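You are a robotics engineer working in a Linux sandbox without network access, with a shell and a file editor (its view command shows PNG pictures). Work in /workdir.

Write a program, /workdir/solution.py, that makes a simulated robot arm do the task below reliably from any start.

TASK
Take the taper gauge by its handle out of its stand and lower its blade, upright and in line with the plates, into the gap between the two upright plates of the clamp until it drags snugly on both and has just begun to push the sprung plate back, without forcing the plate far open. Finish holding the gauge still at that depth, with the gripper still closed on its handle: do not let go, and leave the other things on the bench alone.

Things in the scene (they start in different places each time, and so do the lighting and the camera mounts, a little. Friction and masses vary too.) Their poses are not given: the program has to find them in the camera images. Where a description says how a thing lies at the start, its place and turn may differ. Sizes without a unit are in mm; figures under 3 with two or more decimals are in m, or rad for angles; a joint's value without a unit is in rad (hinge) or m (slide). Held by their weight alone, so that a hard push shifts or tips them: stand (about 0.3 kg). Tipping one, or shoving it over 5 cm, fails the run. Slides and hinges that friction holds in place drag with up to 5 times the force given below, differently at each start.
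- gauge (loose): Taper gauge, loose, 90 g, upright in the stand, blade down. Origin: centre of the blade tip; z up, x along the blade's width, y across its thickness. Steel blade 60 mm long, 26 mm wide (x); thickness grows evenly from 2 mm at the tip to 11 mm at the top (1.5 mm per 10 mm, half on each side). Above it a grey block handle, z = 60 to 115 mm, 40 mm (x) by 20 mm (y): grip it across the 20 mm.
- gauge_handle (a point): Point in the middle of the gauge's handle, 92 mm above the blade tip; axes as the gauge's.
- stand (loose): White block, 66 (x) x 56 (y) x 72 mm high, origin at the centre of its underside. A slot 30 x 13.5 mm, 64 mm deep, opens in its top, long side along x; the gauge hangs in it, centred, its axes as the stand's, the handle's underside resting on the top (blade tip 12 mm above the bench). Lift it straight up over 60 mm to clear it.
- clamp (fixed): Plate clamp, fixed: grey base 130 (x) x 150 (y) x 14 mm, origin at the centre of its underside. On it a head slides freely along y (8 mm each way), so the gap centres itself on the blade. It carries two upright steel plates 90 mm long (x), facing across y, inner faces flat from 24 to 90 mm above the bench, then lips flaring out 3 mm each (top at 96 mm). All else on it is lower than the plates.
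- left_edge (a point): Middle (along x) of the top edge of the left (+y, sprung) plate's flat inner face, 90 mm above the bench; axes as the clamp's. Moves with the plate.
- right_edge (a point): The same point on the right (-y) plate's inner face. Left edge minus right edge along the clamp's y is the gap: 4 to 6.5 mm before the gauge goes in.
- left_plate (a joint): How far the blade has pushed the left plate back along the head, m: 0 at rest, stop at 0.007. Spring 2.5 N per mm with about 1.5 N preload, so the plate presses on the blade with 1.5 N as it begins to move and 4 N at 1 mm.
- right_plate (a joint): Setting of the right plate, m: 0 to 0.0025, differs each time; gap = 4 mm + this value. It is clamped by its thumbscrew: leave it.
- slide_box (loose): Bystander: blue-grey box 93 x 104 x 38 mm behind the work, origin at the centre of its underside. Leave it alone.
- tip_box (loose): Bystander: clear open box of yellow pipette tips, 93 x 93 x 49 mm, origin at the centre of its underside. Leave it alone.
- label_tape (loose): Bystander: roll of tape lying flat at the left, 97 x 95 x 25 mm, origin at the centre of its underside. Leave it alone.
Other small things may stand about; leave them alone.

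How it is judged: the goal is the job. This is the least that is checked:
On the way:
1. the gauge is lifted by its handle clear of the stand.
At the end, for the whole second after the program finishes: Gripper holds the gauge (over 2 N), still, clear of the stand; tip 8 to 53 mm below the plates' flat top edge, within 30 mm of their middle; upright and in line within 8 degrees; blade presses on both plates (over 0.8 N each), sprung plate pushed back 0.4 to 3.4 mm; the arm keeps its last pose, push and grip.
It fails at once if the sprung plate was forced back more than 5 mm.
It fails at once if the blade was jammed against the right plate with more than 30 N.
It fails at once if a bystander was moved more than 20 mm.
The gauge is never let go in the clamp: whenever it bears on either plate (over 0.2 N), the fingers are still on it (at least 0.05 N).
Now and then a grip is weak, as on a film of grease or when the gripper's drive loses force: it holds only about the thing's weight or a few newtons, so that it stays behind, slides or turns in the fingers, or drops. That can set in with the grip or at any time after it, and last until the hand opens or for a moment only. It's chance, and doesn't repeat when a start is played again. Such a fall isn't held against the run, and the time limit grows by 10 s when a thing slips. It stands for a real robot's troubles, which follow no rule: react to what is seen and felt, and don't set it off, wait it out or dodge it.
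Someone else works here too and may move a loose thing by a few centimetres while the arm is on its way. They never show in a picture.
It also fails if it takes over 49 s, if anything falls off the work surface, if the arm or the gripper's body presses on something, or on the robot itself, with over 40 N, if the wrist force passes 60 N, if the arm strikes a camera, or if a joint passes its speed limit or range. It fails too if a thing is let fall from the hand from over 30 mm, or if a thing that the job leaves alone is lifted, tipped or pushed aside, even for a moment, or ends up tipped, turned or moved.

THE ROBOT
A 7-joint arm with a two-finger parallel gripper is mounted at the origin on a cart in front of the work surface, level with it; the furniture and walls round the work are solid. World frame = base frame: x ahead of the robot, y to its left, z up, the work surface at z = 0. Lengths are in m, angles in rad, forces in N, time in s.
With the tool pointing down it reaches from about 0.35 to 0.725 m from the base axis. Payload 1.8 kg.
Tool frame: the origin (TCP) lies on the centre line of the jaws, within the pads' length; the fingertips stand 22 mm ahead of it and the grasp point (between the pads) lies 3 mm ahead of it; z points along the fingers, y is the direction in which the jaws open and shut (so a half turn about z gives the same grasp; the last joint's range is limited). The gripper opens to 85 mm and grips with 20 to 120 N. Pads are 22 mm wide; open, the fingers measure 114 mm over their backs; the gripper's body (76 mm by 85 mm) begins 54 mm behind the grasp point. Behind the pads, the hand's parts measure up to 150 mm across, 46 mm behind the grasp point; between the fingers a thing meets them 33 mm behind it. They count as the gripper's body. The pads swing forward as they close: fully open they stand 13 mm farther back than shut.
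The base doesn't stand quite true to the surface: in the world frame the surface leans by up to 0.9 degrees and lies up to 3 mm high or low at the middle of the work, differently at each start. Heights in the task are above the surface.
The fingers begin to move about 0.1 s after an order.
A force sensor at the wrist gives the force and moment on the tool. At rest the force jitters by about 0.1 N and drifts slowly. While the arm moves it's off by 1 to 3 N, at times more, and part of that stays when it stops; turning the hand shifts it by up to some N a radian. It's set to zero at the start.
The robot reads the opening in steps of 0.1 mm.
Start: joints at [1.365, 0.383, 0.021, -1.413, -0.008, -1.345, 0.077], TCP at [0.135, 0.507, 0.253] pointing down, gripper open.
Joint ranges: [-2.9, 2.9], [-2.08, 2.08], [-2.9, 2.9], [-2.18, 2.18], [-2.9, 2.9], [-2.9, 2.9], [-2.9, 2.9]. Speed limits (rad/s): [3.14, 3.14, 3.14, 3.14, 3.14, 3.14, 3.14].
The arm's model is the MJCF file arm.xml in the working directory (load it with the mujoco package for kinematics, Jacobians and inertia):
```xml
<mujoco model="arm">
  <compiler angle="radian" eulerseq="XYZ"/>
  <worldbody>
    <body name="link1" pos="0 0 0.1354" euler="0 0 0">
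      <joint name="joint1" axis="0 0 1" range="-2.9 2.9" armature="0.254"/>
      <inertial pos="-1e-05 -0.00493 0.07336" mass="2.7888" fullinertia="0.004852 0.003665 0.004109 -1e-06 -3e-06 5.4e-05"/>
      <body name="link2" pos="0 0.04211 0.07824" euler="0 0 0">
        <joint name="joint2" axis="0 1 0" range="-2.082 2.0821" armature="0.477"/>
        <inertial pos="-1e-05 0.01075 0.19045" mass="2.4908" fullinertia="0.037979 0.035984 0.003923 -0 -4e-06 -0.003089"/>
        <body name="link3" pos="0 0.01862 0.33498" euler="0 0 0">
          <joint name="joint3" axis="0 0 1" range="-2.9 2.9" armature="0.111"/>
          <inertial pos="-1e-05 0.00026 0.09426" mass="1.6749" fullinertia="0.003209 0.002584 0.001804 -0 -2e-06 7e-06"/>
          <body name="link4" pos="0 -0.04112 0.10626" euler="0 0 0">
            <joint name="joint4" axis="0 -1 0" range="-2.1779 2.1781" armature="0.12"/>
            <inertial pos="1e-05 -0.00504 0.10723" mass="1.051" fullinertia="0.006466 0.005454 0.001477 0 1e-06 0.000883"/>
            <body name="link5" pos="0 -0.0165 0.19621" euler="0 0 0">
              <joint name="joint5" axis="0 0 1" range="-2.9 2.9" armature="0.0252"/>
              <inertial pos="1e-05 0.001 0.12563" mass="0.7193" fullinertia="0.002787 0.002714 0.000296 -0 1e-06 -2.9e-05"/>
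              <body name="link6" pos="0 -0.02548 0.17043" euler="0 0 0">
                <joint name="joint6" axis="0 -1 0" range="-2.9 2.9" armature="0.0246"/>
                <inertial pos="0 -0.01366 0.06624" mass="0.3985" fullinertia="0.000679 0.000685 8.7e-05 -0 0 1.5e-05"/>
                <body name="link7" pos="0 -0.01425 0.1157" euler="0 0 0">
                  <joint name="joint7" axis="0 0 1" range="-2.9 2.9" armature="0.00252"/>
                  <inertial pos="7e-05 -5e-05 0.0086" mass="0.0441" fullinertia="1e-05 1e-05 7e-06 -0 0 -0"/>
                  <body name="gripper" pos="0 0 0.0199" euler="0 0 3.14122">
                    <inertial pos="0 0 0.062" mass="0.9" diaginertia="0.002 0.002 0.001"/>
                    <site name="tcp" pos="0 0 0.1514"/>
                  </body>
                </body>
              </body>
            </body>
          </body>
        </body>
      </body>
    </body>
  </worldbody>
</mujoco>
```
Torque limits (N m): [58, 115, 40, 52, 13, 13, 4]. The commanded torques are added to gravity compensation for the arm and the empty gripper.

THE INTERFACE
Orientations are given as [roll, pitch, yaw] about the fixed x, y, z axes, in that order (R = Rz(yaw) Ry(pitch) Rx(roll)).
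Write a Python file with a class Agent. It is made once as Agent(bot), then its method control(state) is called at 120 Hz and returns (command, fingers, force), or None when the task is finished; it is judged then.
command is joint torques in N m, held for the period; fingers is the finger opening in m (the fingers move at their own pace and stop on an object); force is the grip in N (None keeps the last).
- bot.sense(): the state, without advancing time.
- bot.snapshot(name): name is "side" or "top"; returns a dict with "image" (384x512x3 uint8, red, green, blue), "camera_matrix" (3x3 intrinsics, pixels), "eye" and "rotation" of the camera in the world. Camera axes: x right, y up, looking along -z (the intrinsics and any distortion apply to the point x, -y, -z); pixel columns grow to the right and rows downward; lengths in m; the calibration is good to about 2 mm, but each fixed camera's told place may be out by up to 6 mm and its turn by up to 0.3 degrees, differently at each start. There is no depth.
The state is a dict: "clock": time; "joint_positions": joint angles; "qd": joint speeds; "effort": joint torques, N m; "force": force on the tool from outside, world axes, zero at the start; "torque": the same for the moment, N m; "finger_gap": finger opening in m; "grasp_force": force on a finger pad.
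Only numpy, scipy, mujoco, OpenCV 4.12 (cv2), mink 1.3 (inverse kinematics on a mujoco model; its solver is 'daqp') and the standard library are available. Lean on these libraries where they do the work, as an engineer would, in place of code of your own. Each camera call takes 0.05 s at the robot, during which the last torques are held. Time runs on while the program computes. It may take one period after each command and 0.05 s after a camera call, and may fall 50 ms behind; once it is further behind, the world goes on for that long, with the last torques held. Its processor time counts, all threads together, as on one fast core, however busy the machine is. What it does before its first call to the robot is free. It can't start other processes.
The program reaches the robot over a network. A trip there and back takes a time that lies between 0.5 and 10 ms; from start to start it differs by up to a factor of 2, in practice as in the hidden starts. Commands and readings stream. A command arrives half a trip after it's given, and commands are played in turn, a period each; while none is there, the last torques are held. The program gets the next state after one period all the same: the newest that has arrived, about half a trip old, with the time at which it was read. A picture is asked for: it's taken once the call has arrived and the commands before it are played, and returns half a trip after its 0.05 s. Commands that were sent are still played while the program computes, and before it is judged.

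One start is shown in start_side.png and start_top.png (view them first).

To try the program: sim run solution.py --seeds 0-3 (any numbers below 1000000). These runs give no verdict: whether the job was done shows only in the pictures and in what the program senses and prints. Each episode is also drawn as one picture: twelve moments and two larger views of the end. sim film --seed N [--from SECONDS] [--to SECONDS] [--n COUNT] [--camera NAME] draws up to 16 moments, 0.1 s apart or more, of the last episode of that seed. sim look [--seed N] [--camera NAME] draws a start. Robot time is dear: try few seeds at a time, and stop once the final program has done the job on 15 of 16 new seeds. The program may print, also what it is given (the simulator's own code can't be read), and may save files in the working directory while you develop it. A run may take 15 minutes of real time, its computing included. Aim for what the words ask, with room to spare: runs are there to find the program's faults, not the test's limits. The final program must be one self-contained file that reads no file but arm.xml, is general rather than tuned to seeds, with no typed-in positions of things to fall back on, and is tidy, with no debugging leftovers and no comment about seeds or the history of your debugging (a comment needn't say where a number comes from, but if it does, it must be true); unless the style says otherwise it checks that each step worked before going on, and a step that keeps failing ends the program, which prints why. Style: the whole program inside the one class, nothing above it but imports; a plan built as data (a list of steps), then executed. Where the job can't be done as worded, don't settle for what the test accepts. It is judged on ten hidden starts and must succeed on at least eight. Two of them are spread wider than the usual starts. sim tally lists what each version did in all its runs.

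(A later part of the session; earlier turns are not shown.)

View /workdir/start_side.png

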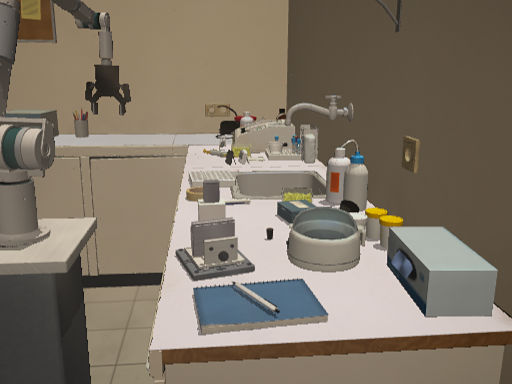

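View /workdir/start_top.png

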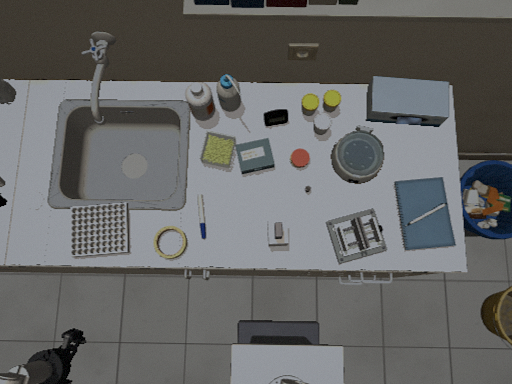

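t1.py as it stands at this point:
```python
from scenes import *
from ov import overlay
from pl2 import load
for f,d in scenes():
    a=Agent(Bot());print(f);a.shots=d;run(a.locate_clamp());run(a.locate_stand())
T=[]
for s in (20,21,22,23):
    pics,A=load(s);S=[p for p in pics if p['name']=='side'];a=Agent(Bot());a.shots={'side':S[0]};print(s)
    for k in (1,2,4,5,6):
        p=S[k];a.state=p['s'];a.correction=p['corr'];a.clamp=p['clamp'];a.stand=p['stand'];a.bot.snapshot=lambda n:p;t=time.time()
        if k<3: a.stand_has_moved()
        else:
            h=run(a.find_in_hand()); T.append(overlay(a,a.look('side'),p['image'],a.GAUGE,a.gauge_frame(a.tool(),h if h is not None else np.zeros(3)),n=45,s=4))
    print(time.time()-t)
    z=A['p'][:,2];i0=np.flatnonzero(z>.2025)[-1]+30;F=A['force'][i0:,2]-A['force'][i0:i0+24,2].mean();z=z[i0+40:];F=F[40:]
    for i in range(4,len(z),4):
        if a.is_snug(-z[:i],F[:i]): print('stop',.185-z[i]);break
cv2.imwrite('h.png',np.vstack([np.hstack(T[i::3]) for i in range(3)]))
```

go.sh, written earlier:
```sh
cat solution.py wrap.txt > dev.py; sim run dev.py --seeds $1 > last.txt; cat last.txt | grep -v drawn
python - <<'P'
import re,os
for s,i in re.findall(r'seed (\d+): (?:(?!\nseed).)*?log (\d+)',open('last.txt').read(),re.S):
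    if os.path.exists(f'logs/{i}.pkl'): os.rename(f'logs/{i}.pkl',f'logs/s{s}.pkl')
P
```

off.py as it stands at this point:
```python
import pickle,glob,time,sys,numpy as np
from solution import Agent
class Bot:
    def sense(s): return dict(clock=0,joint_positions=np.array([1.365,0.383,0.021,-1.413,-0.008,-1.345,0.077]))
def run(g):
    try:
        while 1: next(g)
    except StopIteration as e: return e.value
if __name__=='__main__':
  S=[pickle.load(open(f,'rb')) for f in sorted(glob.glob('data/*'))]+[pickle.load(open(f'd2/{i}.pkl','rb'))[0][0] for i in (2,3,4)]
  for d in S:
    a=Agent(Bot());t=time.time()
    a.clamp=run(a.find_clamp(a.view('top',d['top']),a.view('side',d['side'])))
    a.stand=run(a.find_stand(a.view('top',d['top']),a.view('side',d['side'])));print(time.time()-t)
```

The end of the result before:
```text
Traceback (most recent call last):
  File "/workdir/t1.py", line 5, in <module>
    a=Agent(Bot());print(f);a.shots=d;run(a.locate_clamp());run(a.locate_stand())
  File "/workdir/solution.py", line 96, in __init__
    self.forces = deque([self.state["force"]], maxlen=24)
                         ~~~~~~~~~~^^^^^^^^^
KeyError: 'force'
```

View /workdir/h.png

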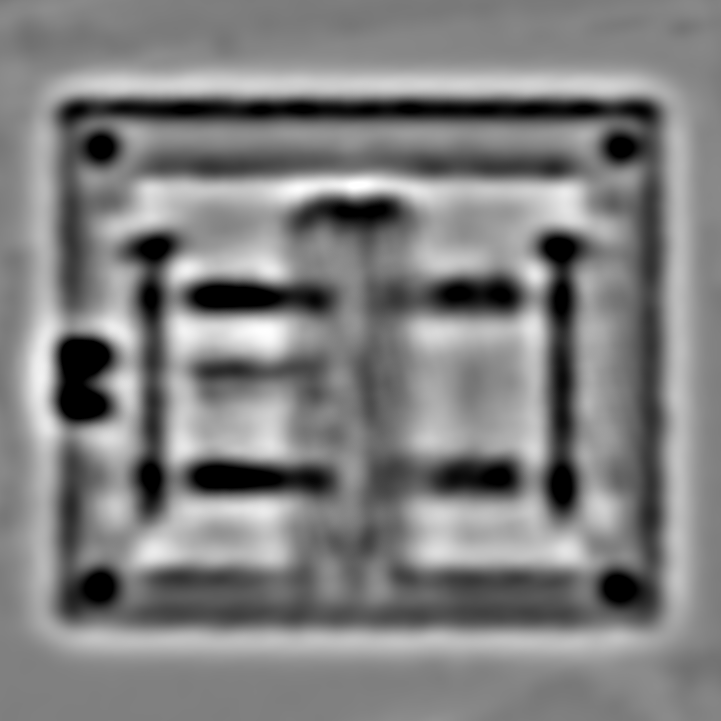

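```bash
cd /workdir; sed -i 's/dict(clock=0,/dict(clock=0,force=np.zeros(3),/' off.py; python t1.py
```

View /workdir/h.png

```text
data/0.pkl
  0.0 clamp [(1.42, [0.5009, -0.0811, 0.0, 0.3144], [4.5, 2.9]), (0.63, [0.7057, -0.1976, 0.0, 0.7881], [-7.2, 8.1])]
  0.0 stand [(0.61, [0.549, 0.189]), (0.59, [0.549, 0.189]), (0.58, [0.549, 0.189])]
  0.0 stand [0.5484, 0.1887, 0.002, -0.3361] 1.228
data/1.pkl
  0.0 clamp [(1.49, [0.5812, -0.01, 0.0, -0.3476], [-1.3, 0.5]), (0.5, [0.4267, 0.3665, 0.0, -1.593], [4.7, 2.3])]
  0.0 stand [(0.62, [0.43, -0.155]), (0.27, [0.654, 0.144]), (0.24, [0.639, 0.18])]
  0.0 stand [0.43, -0.1554, -0.0025, -0.2713] 1.2406
data/2.pkl
  0.0 clamp [(1.49, [0.4944, 0.1338, 0.0, 0.1911], [1.0, 2.9]), (0.68, [0.4819, 0.1981, 0.0, 0.2172], [5.8, 9.4])]
  0.0 stand [(0.63, [0.416, -0.155]), (0.26, [0.707, 0.119]), (0.21, [0.445, 0.247])]
  0.0 stand [0.4169, -0.156, -0.002, -0.6343] 1.2554
data/3.pkl
  0.0 clamp [(1.35, [0.5321, 0.1494, 0.0, -0.2899], [-1.7, -0.8]), (0.92, [0.5286, 0.1344, 0.0, -0.2649], [-1.0, -2.3])]
  0.0 stand [(0.61, [0.457, -0.218]), (0.26, [0.438, 0.358]), (0.25, [0.435, 0.357])]
  0.0 stand [0.4581, -0.2186, -0.0044, -0.5294] 1.2441
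data/4.pkl
  0.0 clamp [(1.22, [0.4823, 0.1228, 0.0, -0.2985], [1.6, -0.2]), (0.62, [0.5004, 0.1861, 0.0, -0.2789], [-2.8, 5.1])]
  0.0 stand [(0.59, [0.483, -0.064]), (0.58, [0.482, -0.064]), (0.19, [0.743, -0.076])]
  0.0 stand [0.483, -0.0644, 0.0013, -0.171] 1.2205
data/5.pkl
  0.0 clamp [(1.5, [0.4915, -0.0967, 0.0, -0.1584], [-0.5, 0.3]), (0.68, [0.7071, -0.2048, 0.0, 0.789], [-9.1, 6.6])]
  0.0 stand [(0.64, [0.462, 0.061]), (0.18, [0.415, 0.262]), (0.15, [0.349, 0.197])]
  0.0 stand [0.4621, 0.061, 0.0017, -0.6275] 1.2502
data/6.pkl
  0.0 clamp [(1.1, [0.4443, 0.1235, 0.0, -0.0877], [1.7, -1.4]), (0.65, [0.4105, 0.1277, 0.0, 0.0157], [8.2, -1.1])]
  0.0 stand [(0.59, [0.436, -0.113]), (0.27, [0.394, -0.104]), (0.23, [0.394, 0.266])]
  0.0 stand [0.4351, -0.1122, 0.0024, -0.0331] 1.1722
data/7.pkl
  0.0 clamp [(1.51, [0.4996, -0.0723, 0.0, -0.1931], [-2.7, 0.6]), (0.63, [0.7131, -0.2062, 0.0, 0.7808], [-2.5, 7.8])]
  0.0 stand [(0.63, [0.526, 0.155]), (0.6, [0.527, 0.16]), (0.27, [0.394, 0.329])]
  0.0 stand [0.527, 0.1558, 0.0037, 0.0071] 1.3079
d2/2
  0.0 clamp [(1.46, [0.4685, -0.0803, 0.0, -0.2308], [-1.9, 0.4]), (0.79, [0.4105, -0.068, 0.0, 0.0143], [5.3, 0.8])]
  0.0 stand [(0.63, [0.542, 0.188]), (0.58, [0.546, 0.186]), (0.29, [0.393, 0.267])]
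  0.0 stand [0.5431, 0.1889, -0.0014, -0.7076] 1.2377
d2/3
  0.0 clamp [(1.31, [0.5405, -0.063, 0.0, 0.0688], [-0.8, -2.9]), (0.7, [0.5291, -0.0534, 0.0, -1.5048], [7.8, -0.4])]
  0.0 stand [(0.47, [0.449, 0.162]), (0.24, [0.716, 0.132]), (0.21, [0.729, 0.095])]
  0.0 stand [0.4488, 0.1617, 0.0, 0.3335] 0.9511
d2/4
  0.0 clamp [(1.26, [0.5267, 0.0985, 0.0, -0.3283], [3.4, -0.9]), (0.61, [0.5354, 0.0852, 0.0, 1.2137], [-5.7, -1.7])]
  0.0 stand [(0.43, [0.445, -0.04]), (0.32, [0.436, -0.04]), (0.22, [0.384, 0.262])]
  0.0 stand [0.4451, -0.0397, -0.0006, -0.3757] 0.865
logs/s20.pkl
  0.0 clamp [(1.05, [0.5004, -0.1639, 0.0, 0.02], [-0.4, -0.8]), (0.7, [0.5003, -0.1512, 0.0, 0.0264], [-0.1, 1.3])]
  0.0 stand [(0.43, [0.436, 0.207]), (0.23, [0.39, 0.29]), (0.18, [0.394, 0.289])]
  0.0 stand [0.4373, 0.2071, -0.0061, 0.2991] 0.894
logs/s21.pkl
  0.0 clamp [(1.33, [0.5425, 0.146, 0.0, -0.2872], [-2.6, 2.7]), (0.65, [0.7173, -0.2023, 0.0, 0.771], [-2.7, 5.2])]
  0.0 stand [(0.59, [0.522, -0.133]), (0.52, [0.518, -0.111]), (0.28, [0.503, -0.117])]
  0.0 stand [0.521, -0.1326, 0.0038, -0.5791] 1.1794
logs/s22.pkl
  0.0 clamp [(1.32, [0.4904, -0.1014, 0.0, 0.1016], [0.2, -1.4]), (0.56, [0.4755, 0.3646, 0.0, -0.0247], [-7.4, 4.2])]
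  0.0 stand [(0.57, [0.579, 0.086]), (0.55, [0.58, 0.086]), (0.28, [0.392, 0.276])]
  0.0 stand [0.5789, 0.0852, -0.0019, 0.4955] 1.1435
logs/s23.pkl
  0.0 clamp [(1.37, [0.5146, 0.1639, 0.0, -0.2739], [-1.7, -1.8]), (0.83, [0.5095, 0.1447, 0.0, -0.2606], [-0.2, -3.7])]
  0.0 stand [(0.49, [0.543, -0.117]), (0.21, [0.678, 0.14]), (0.2, [0.701, 0.073])]
  0.0 stand [0.543, -0.1168, 0.0006, -0.5232] 0.9882
20
  6.0 moved? 0.4908 [0.0, 0.0] 0.4908
  7.5 moved? 0.4627 [0.0, 0.0] 0.4627
  10.1 in hand [0.0001, -0.0022, 0.0043] 0.4954 [0.0, -0.0022, 0.0034] 0.4952
  12.0 in hand [0.0008, -0.0015, -0.0265] 0.502 [0.0009, -0.0016, -0.0249] 0.502
  19.2 in hand [0.0025, 0.0005, 0.022] 0.244 [0.0021, -0.0011, 0.002] 0.2425
0.06355452537536621
  19.2 snug 0.008 0.9712 1.4594 2.0214 [0.0755, 0.7293, 1.6911]
stop 0.023732430011633
21
  6.7 moved? 0.5705 [0.0, 0.0] 0.5683
  8.3 moved? 0.5625 [0.0, 0.0] 0.5492
  10.9 in hand [-0.0003, -0.0024, 0.0333] 0.0618 [0.0189, -0.0547, 0.0943] 0.2632
  12.6 in hand [0.0003, 0.0038, -0.029] 0.0548 [-0.0071, 0.01, 0.28] 0.1215
  19.8 in hand [-0.0046, 0.0011, 0.0439] 0.0582 [-0.0055, 0.0098, 0.19] 0.0843
0.05806922912597656
22
  5.7 moved? 0.4218 [0.0, -1.0] 0.4257
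  7.3 moved? 0.3491 [0.0, -2.0] 0.3683
  9.9 in hand [-0.0012, 0.0011, 0.0025] 0.4166 [-0.0014, 0.001, -0.0013] 0.4167
  11.4 in hand [-0.0007, -0.0035, -0.0028] 0.6192 [-0.0008, -0.0035, -0.0062] 0.6191
  18.6 in hand [-0.001, -0.0033, 0.008] 0.33 [-0.0009, -0.0033, 0.01] 0.3302
0.05783581733703613
  18.6 snug 0.0083 1.0842 1.7867 2.1737 [-0.0696, 0.8527, 1.7728]
stop 0.02192392382438968
23
  6.7 moved? 0.5357 [0.0, 0.0] 0.5357
  8.2 moved? 0.4872 [0.0, 0.0] 0.4836
  10.8 in hand [0.0004, 0.0005, -0.0184] 0.4051 [-0.0012, 0.0004, -0.0396] 0.3973
  12.5 in hand [0.0015, 0.0008, 0.0145] 0.5689 [0.0015, 0.0008, 0.0145] 0.5689
  19.7 in hand [-0.0004, -0.0004, 0.017] 0.3492 [0.0022, 0.0005, 0.0664] 0.3594
0.06209206581115723
  19.7 snug 0.0081 1.1141 1.7076 2.3914 [0.2672, 0.8279, 2.0989]
stop 0.030703381810785163
```

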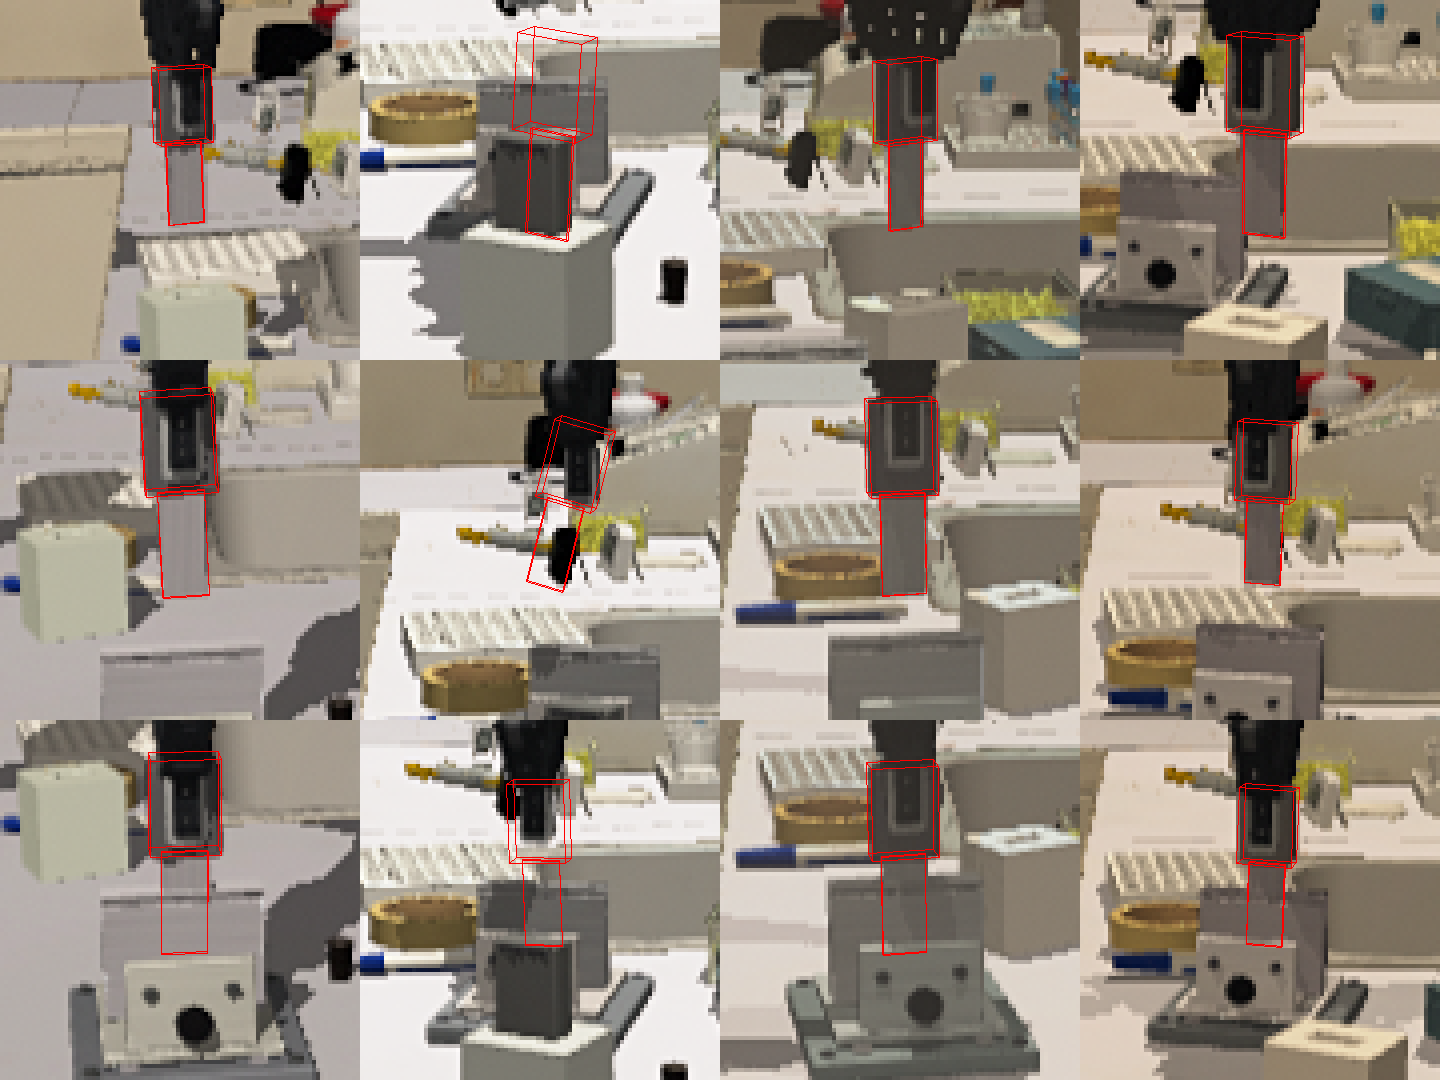

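```bash
cd /workdir; bash go.sh 24-31 | grep -vE '^ +[0-9.]+ (survey|calibrate|locate_|hover$|straddle$|grip$|lift$|carry$|inspect$|insert$|confirm$)|log |printed'
```

```text
seed 24: ran (16.8 s, 0.07 s of it while the program computed)
  peaks (forces smoothed over 0.04 s; joint_speed as a share of its limit): {'wrist_N': 2.7, 'joint_speed': 0.64}
      2.9 hand [-3.25, 2.0] 0.9557
      3.5 clamp [(1.36, [0.5074, -0.1238, 0.0, 0.0033], [-1.0, 4.2]), (0.7, [0.7114, -0.2055, 0.0, 0.7866], [7.2, -11.0])]
      3.8 stand [(0.55, [0.494, 0.041]), (0.54, [0.496, 0.042]), (0.21, [0.747, -0.088])]
      3.8 stand [0.4941, 0.0408, 0.0019, -0.8245] 1.2079
      6.7 moved? 0.6087 [0.0, 0.0] 0.6087
      8.0 moved? 0.5714 [0.0, 0.0] 0.5714
      11.0 in hand [-0.0001, 0.001, -0.0063] 0.7028 [-0.0001, 0.001, -0.0063] 0.7028
      14.9 snug 0.0083 0.8136 1.4398 2.0942 [-0.0155, 0.5626, 1.8995]
      15.4 in hand [-0.0003, 0.0016, -0.006] 0.4661 [-0.0002, 0.0016, -0.0054] 0.4661
    15.4 s: done: blade snug 20 mm deep, leaning 0.1 degrees, grip 62 N
seed 25: ran (16.67 s, 0.06 s of it while the program computed)
  peaks (forces smoothed over 0.04 s; joint_speed as a share of its limit): {'wrist_N': 3.63, 'joint_speed': 0.6}
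      2.9 hand [0.5, 2.0] 0.9221
      3.5 clamp [(1.15, [0.4908, 0.083, 0.0, -0.0909], [0.9, -2.1]), (0.74, [0.4781, 0.0711, 0.0, 1.5058], [1.1, -2.1])]
      3.8 stand [(0.44, [0.457, -0.108]), (0.26, [0.449, -0.097]), (0.25, [0.393, 0.274])]
      3.8 stand [0.4547, -0.1087, 0.0016, 0.6403] 0.8742
      5.4 moved? 0.4608 [0.0, 0.0] 0.4567
      6.7 moved? 0.4583 [0.0, 0.0] 0.4557
      9.7 in hand [0.0007, -0.001, 0.0138] 0.6457 [0.0007, -0.001, 0.0134] 0.6455
      14.8 snug 0.0083 0.8838 1.7684 2.0164 [0.0746, 0.701, 1.92]
      15.3 in hand [0.0015, -0.0003, 0.0412] 0.3947 [0.0016, -0.0001, 0.0406] 0.3957
    15.3 s: done: blade snug 34 mm deep, leaning 1.5 degrees, grip 60 N
seed 26: ran (17.23 s, 0.05 s of it while the program computed)
  peaks (forces smoothed over 0.04 s; joint_speed as a share of its limit): {'wrist_N': 3.7, 'joint_speed': 0.28}
      2.9 hand [-1.5, 2.25] 0.9342
      3.5 clamp [(1.33, [0.5, 0.0599, 0.0, 0.1468], [-1.0, 1.9]), (0.5, [0.4198, 0.3903, 0.0, -1.5855], [9.1, -1.9])]
      3.8 stand [(0.61, [0.442, -0.133]), (0.26, [0.716, 0.083]), (0.16, [0.415, 0.273])]
      3.8 stand [0.4422, -0.1325, 0.0005, -0.4445] 1.2282
      6.3 moved? 0.5609 [0.0, 0.0] 0.5609
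      7.7 moved? 0.4983 [0.0, 0.0] 0.4983
      10.7 in hand [-0.0013, 0.0009, -0.0133] 0.6943 [-0.0014, 0.0009, -0.0138] 0.6944
      15.4 snug 0.0082 1.1817 1.8008 2.4357 [0.181, 0.8691, 2.0869]
      15.9 in hand [-0.0012, 0.0008, -0.0204] 0.4452 [-0.001, 0.0009, -0.0138] 0.4436
    15.9 s: done: blade snug 30 mm deep, leaning 0.5 degrees, grip 61 N
seed 27: ran (18.2 s, 0.08 s of it while the program computed)
  peaks (forces smoothed over 0.04 s; joint_speed as a share of its limit): {'wrist_N': 3.24, 'joint_speed': 0.44}
      2.9 hand [0.25, -1.25] 0.9606
      3.5 clamp [(1.47, [0.5116, -0.2096, 0.0, -0.1226], [0.6, 0.6]), (0.73, [0.5052, -0.281, 0.0, -0.0525], [0.0, -7.3])]
      3.7 stand [(0.57, [0.646, 0.043]), (0.41, [0.635, 0.052]), (0.32, [0.633, 0.043])]
      3.7 stand [0.6459, 0.0428, 0.0032, -0.6876] 1.1498
      6.5 moved? 0.4874 [0.0, 0.0] 0.4818
      7.8 moved? 0.4405 [0.0, 0.0] 0.433
      11.1 in hand [0.0017, -0.003, 0.0148] 0.5776 [0.0013, -0.0032, 0.0073] 0.5779
      16.3 snug 0.0082 1.027 1.6668 2.0424 [0.0608, 0.7632, 1.7073]
      16.8 in hand [0.0022, -0.0017, 0.065] 0.3415 [0.0023, -0.0016, 0.0652] 0.3394
    16.8 s: done: blade snug 36 mm deep, leaning 2.8 degrees, grip 64 N
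seed 28: ran (16.24 s)
  peaks (forces smoothed over 0.04 s; joint_speed as a share of its limit): {'wrist_N': 3.13, 'joint_speed': 0.42}
      2.9 hand [-3.0, 0.75] 0.954
      3.5 clamp [(1.48, [0.5134, 0.1336, 0.0, -0.3244], [-0.3, 1.5]), (0.65, [0.4146, 0.3337, 0.0, -1.5086], [0.0, 6.0])]
      3.8 stand [(0.69, [0.546, -0.214]), (0.69, [0.546, -0.214]), (0.35, [0.533, -0.201])]
      3.8 stand [0.5445, -0.2137, 0.0018, 0.1139] 1.3739
      5.8 moved? 0.608 [0.0, 0.0] 0.608
      7.2 moved? 0.5637 [0.0, -1.0] 0.5584
      10.6 in hand [0.0004, 0.0005, -0.0079] 0.5953 [0.0004, 0.0005, -0.0079] 0.5953
      14.4 snug 0.0083 1.0766 1.612 2.2321 [0.0549, 0.7549, 1.8288]
      14.9 in hand [0.0017, -0.0002, 0.0259] 0.4092 [0.0016, -0.0002, 0.0212] 0.4088
    14.9 s: done: blade snug 21 mm deep, leaning 1.8 degrees, grip 61 N
seed 29: ran (17.13 s)
  peaks (forces smoothed over 0.04 s; joint_speed as a share of its limit): {'wrist_N': 3.49, 'joint_speed': 0.29}
      2.9 hand [-0.75, 1.0] 0.9323
      3.5 clamp [(1.38, [0.5206, 0.0076, 0.0, -0.154], [0.8, -1.0]), (0.63, [0.7125, -0.2046, 0.0, 0.791], [-9.5, -2.8])]
      3.8 stand [(0.58, [0.477, -0.179]), (0.58, [0.477, -0.179]), (0.24, [0.485, -0.172])]
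      3.8 stand [0.4768, -0.179, 0.0021, -0.2408] 1.1659
      6.1 moved? 0.4366 [-1.0, 0.0] 0.4246
      7.5 moved? 0.4214 [-1.0, -1.0] 0.414
      10.5 in hand [-0.0007, 0.0001, -0.0079] 0.4919 [-0.0007, 0.0001, -0.0079] 0.4919
      15.3 snug 0.0086 0.0167 0.8446 1.372 [-0.0037, -0.2365, 2.0486]
      15.8 in hand [0.0005, 0.0007, -0.0243] 0.3773 [0.0008, 0.002, -0.0163] 0.3762
    15.8 s: done: blade snug 32 mm deep, leaning 1.0 degrees, grip 61 N
seed 30: ran (17.66 s, 0.05 s of it while the program computed)
  peaks (forces smoothed over 0.04 s; joint_speed as a share of its limit): {'wrist_N': 3.26, 'joint_speed': 0.29}
      2.9 hand [1.25, 2.25] 0.9066
      3.5 clamp [(1.28, [0.544, 0.0145, 0.0, 0.0637], [0.7, -0.5]), (0.73, [0.5428, 0.0368, 0.0, 0.0767], [1.8, 2.2])]
      3.9 stand [(0.41, [0.474, -0.214]), (0.41, [0.473, -0.214]), (0.2, [0.453, -0.193])]
      3.9 stand [0.4735, -0.214, -0.0007, -0.7371] 0.8465
      6.6 moved? 0.3746 [0.0, 0.0] 0.3729
      8.0 moved? 0.3343 [0.0, 0.0] 0.3322
      11.1 in hand [-0.0009, -0.0008, 0.0031] 0.4364 [-0.0021, -0.0008, -0.0188] 0.4493
      15.8 snug 0.0082 1.0259 1.4472 2.2595 [0.04, 0.7437, 1.9436]
      16.3 in hand [-0.0023, 0.0004, 0.0253] 0.3496 [-0.0021, -0.0017, -0.0809] 0.3415
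    16.3 s: done: blade snug 29 mm deep, leaning 1.1 degrees, grip 61 N
seed 31: ran (16.38 s)
  peaks (forces smoothed over 0.04 s; joint_speed as a share of its limit): {'wrist_N': 3.51, 'joint_speed': 0.3}
      2.9 hand [-1.0, -2.5] 0.9092
      3.5 clamp [(1.39, [0.5155, -0.1804, 0.0, -0.0217], [-2.3, 2.3]), (0.57, [0.4014, 0.3669, 0.0, -0.0465], [8.6, 6.6])]
      3.8 stand [(0.58, [0.567, -0.02]), (0.33, [0.533, -0.006]), (0.28, [0.523, 0.007])]
      3.8 stand [0.5682, -0.0198, 0.0015, -0.25] 1.1607
      6.2 moved? 0.6596 [0.0, 0.0] 0.6437
      7.5 moved? 0.6199 [1.0, 0.0] 0.6215
      10.5 in hand [-0.0012, 0.001, -0.0253] 0.6727 [-0.0012, 0.001, -0.0253] 0.6727
      14.6 snug 0.0082 0.829 1.623 2.1017 [0.0616, 0.5413, 2.1424]
      15.1 in hand [-0.0016, 0.0019, -0.0289] 0.5111 [-0.0016, 0.002, -0.0275] 0.5111
    15.1 s: done: blade snug 23 mm deep, leaning 0.3 degrees, grip 61 N
8 run
```

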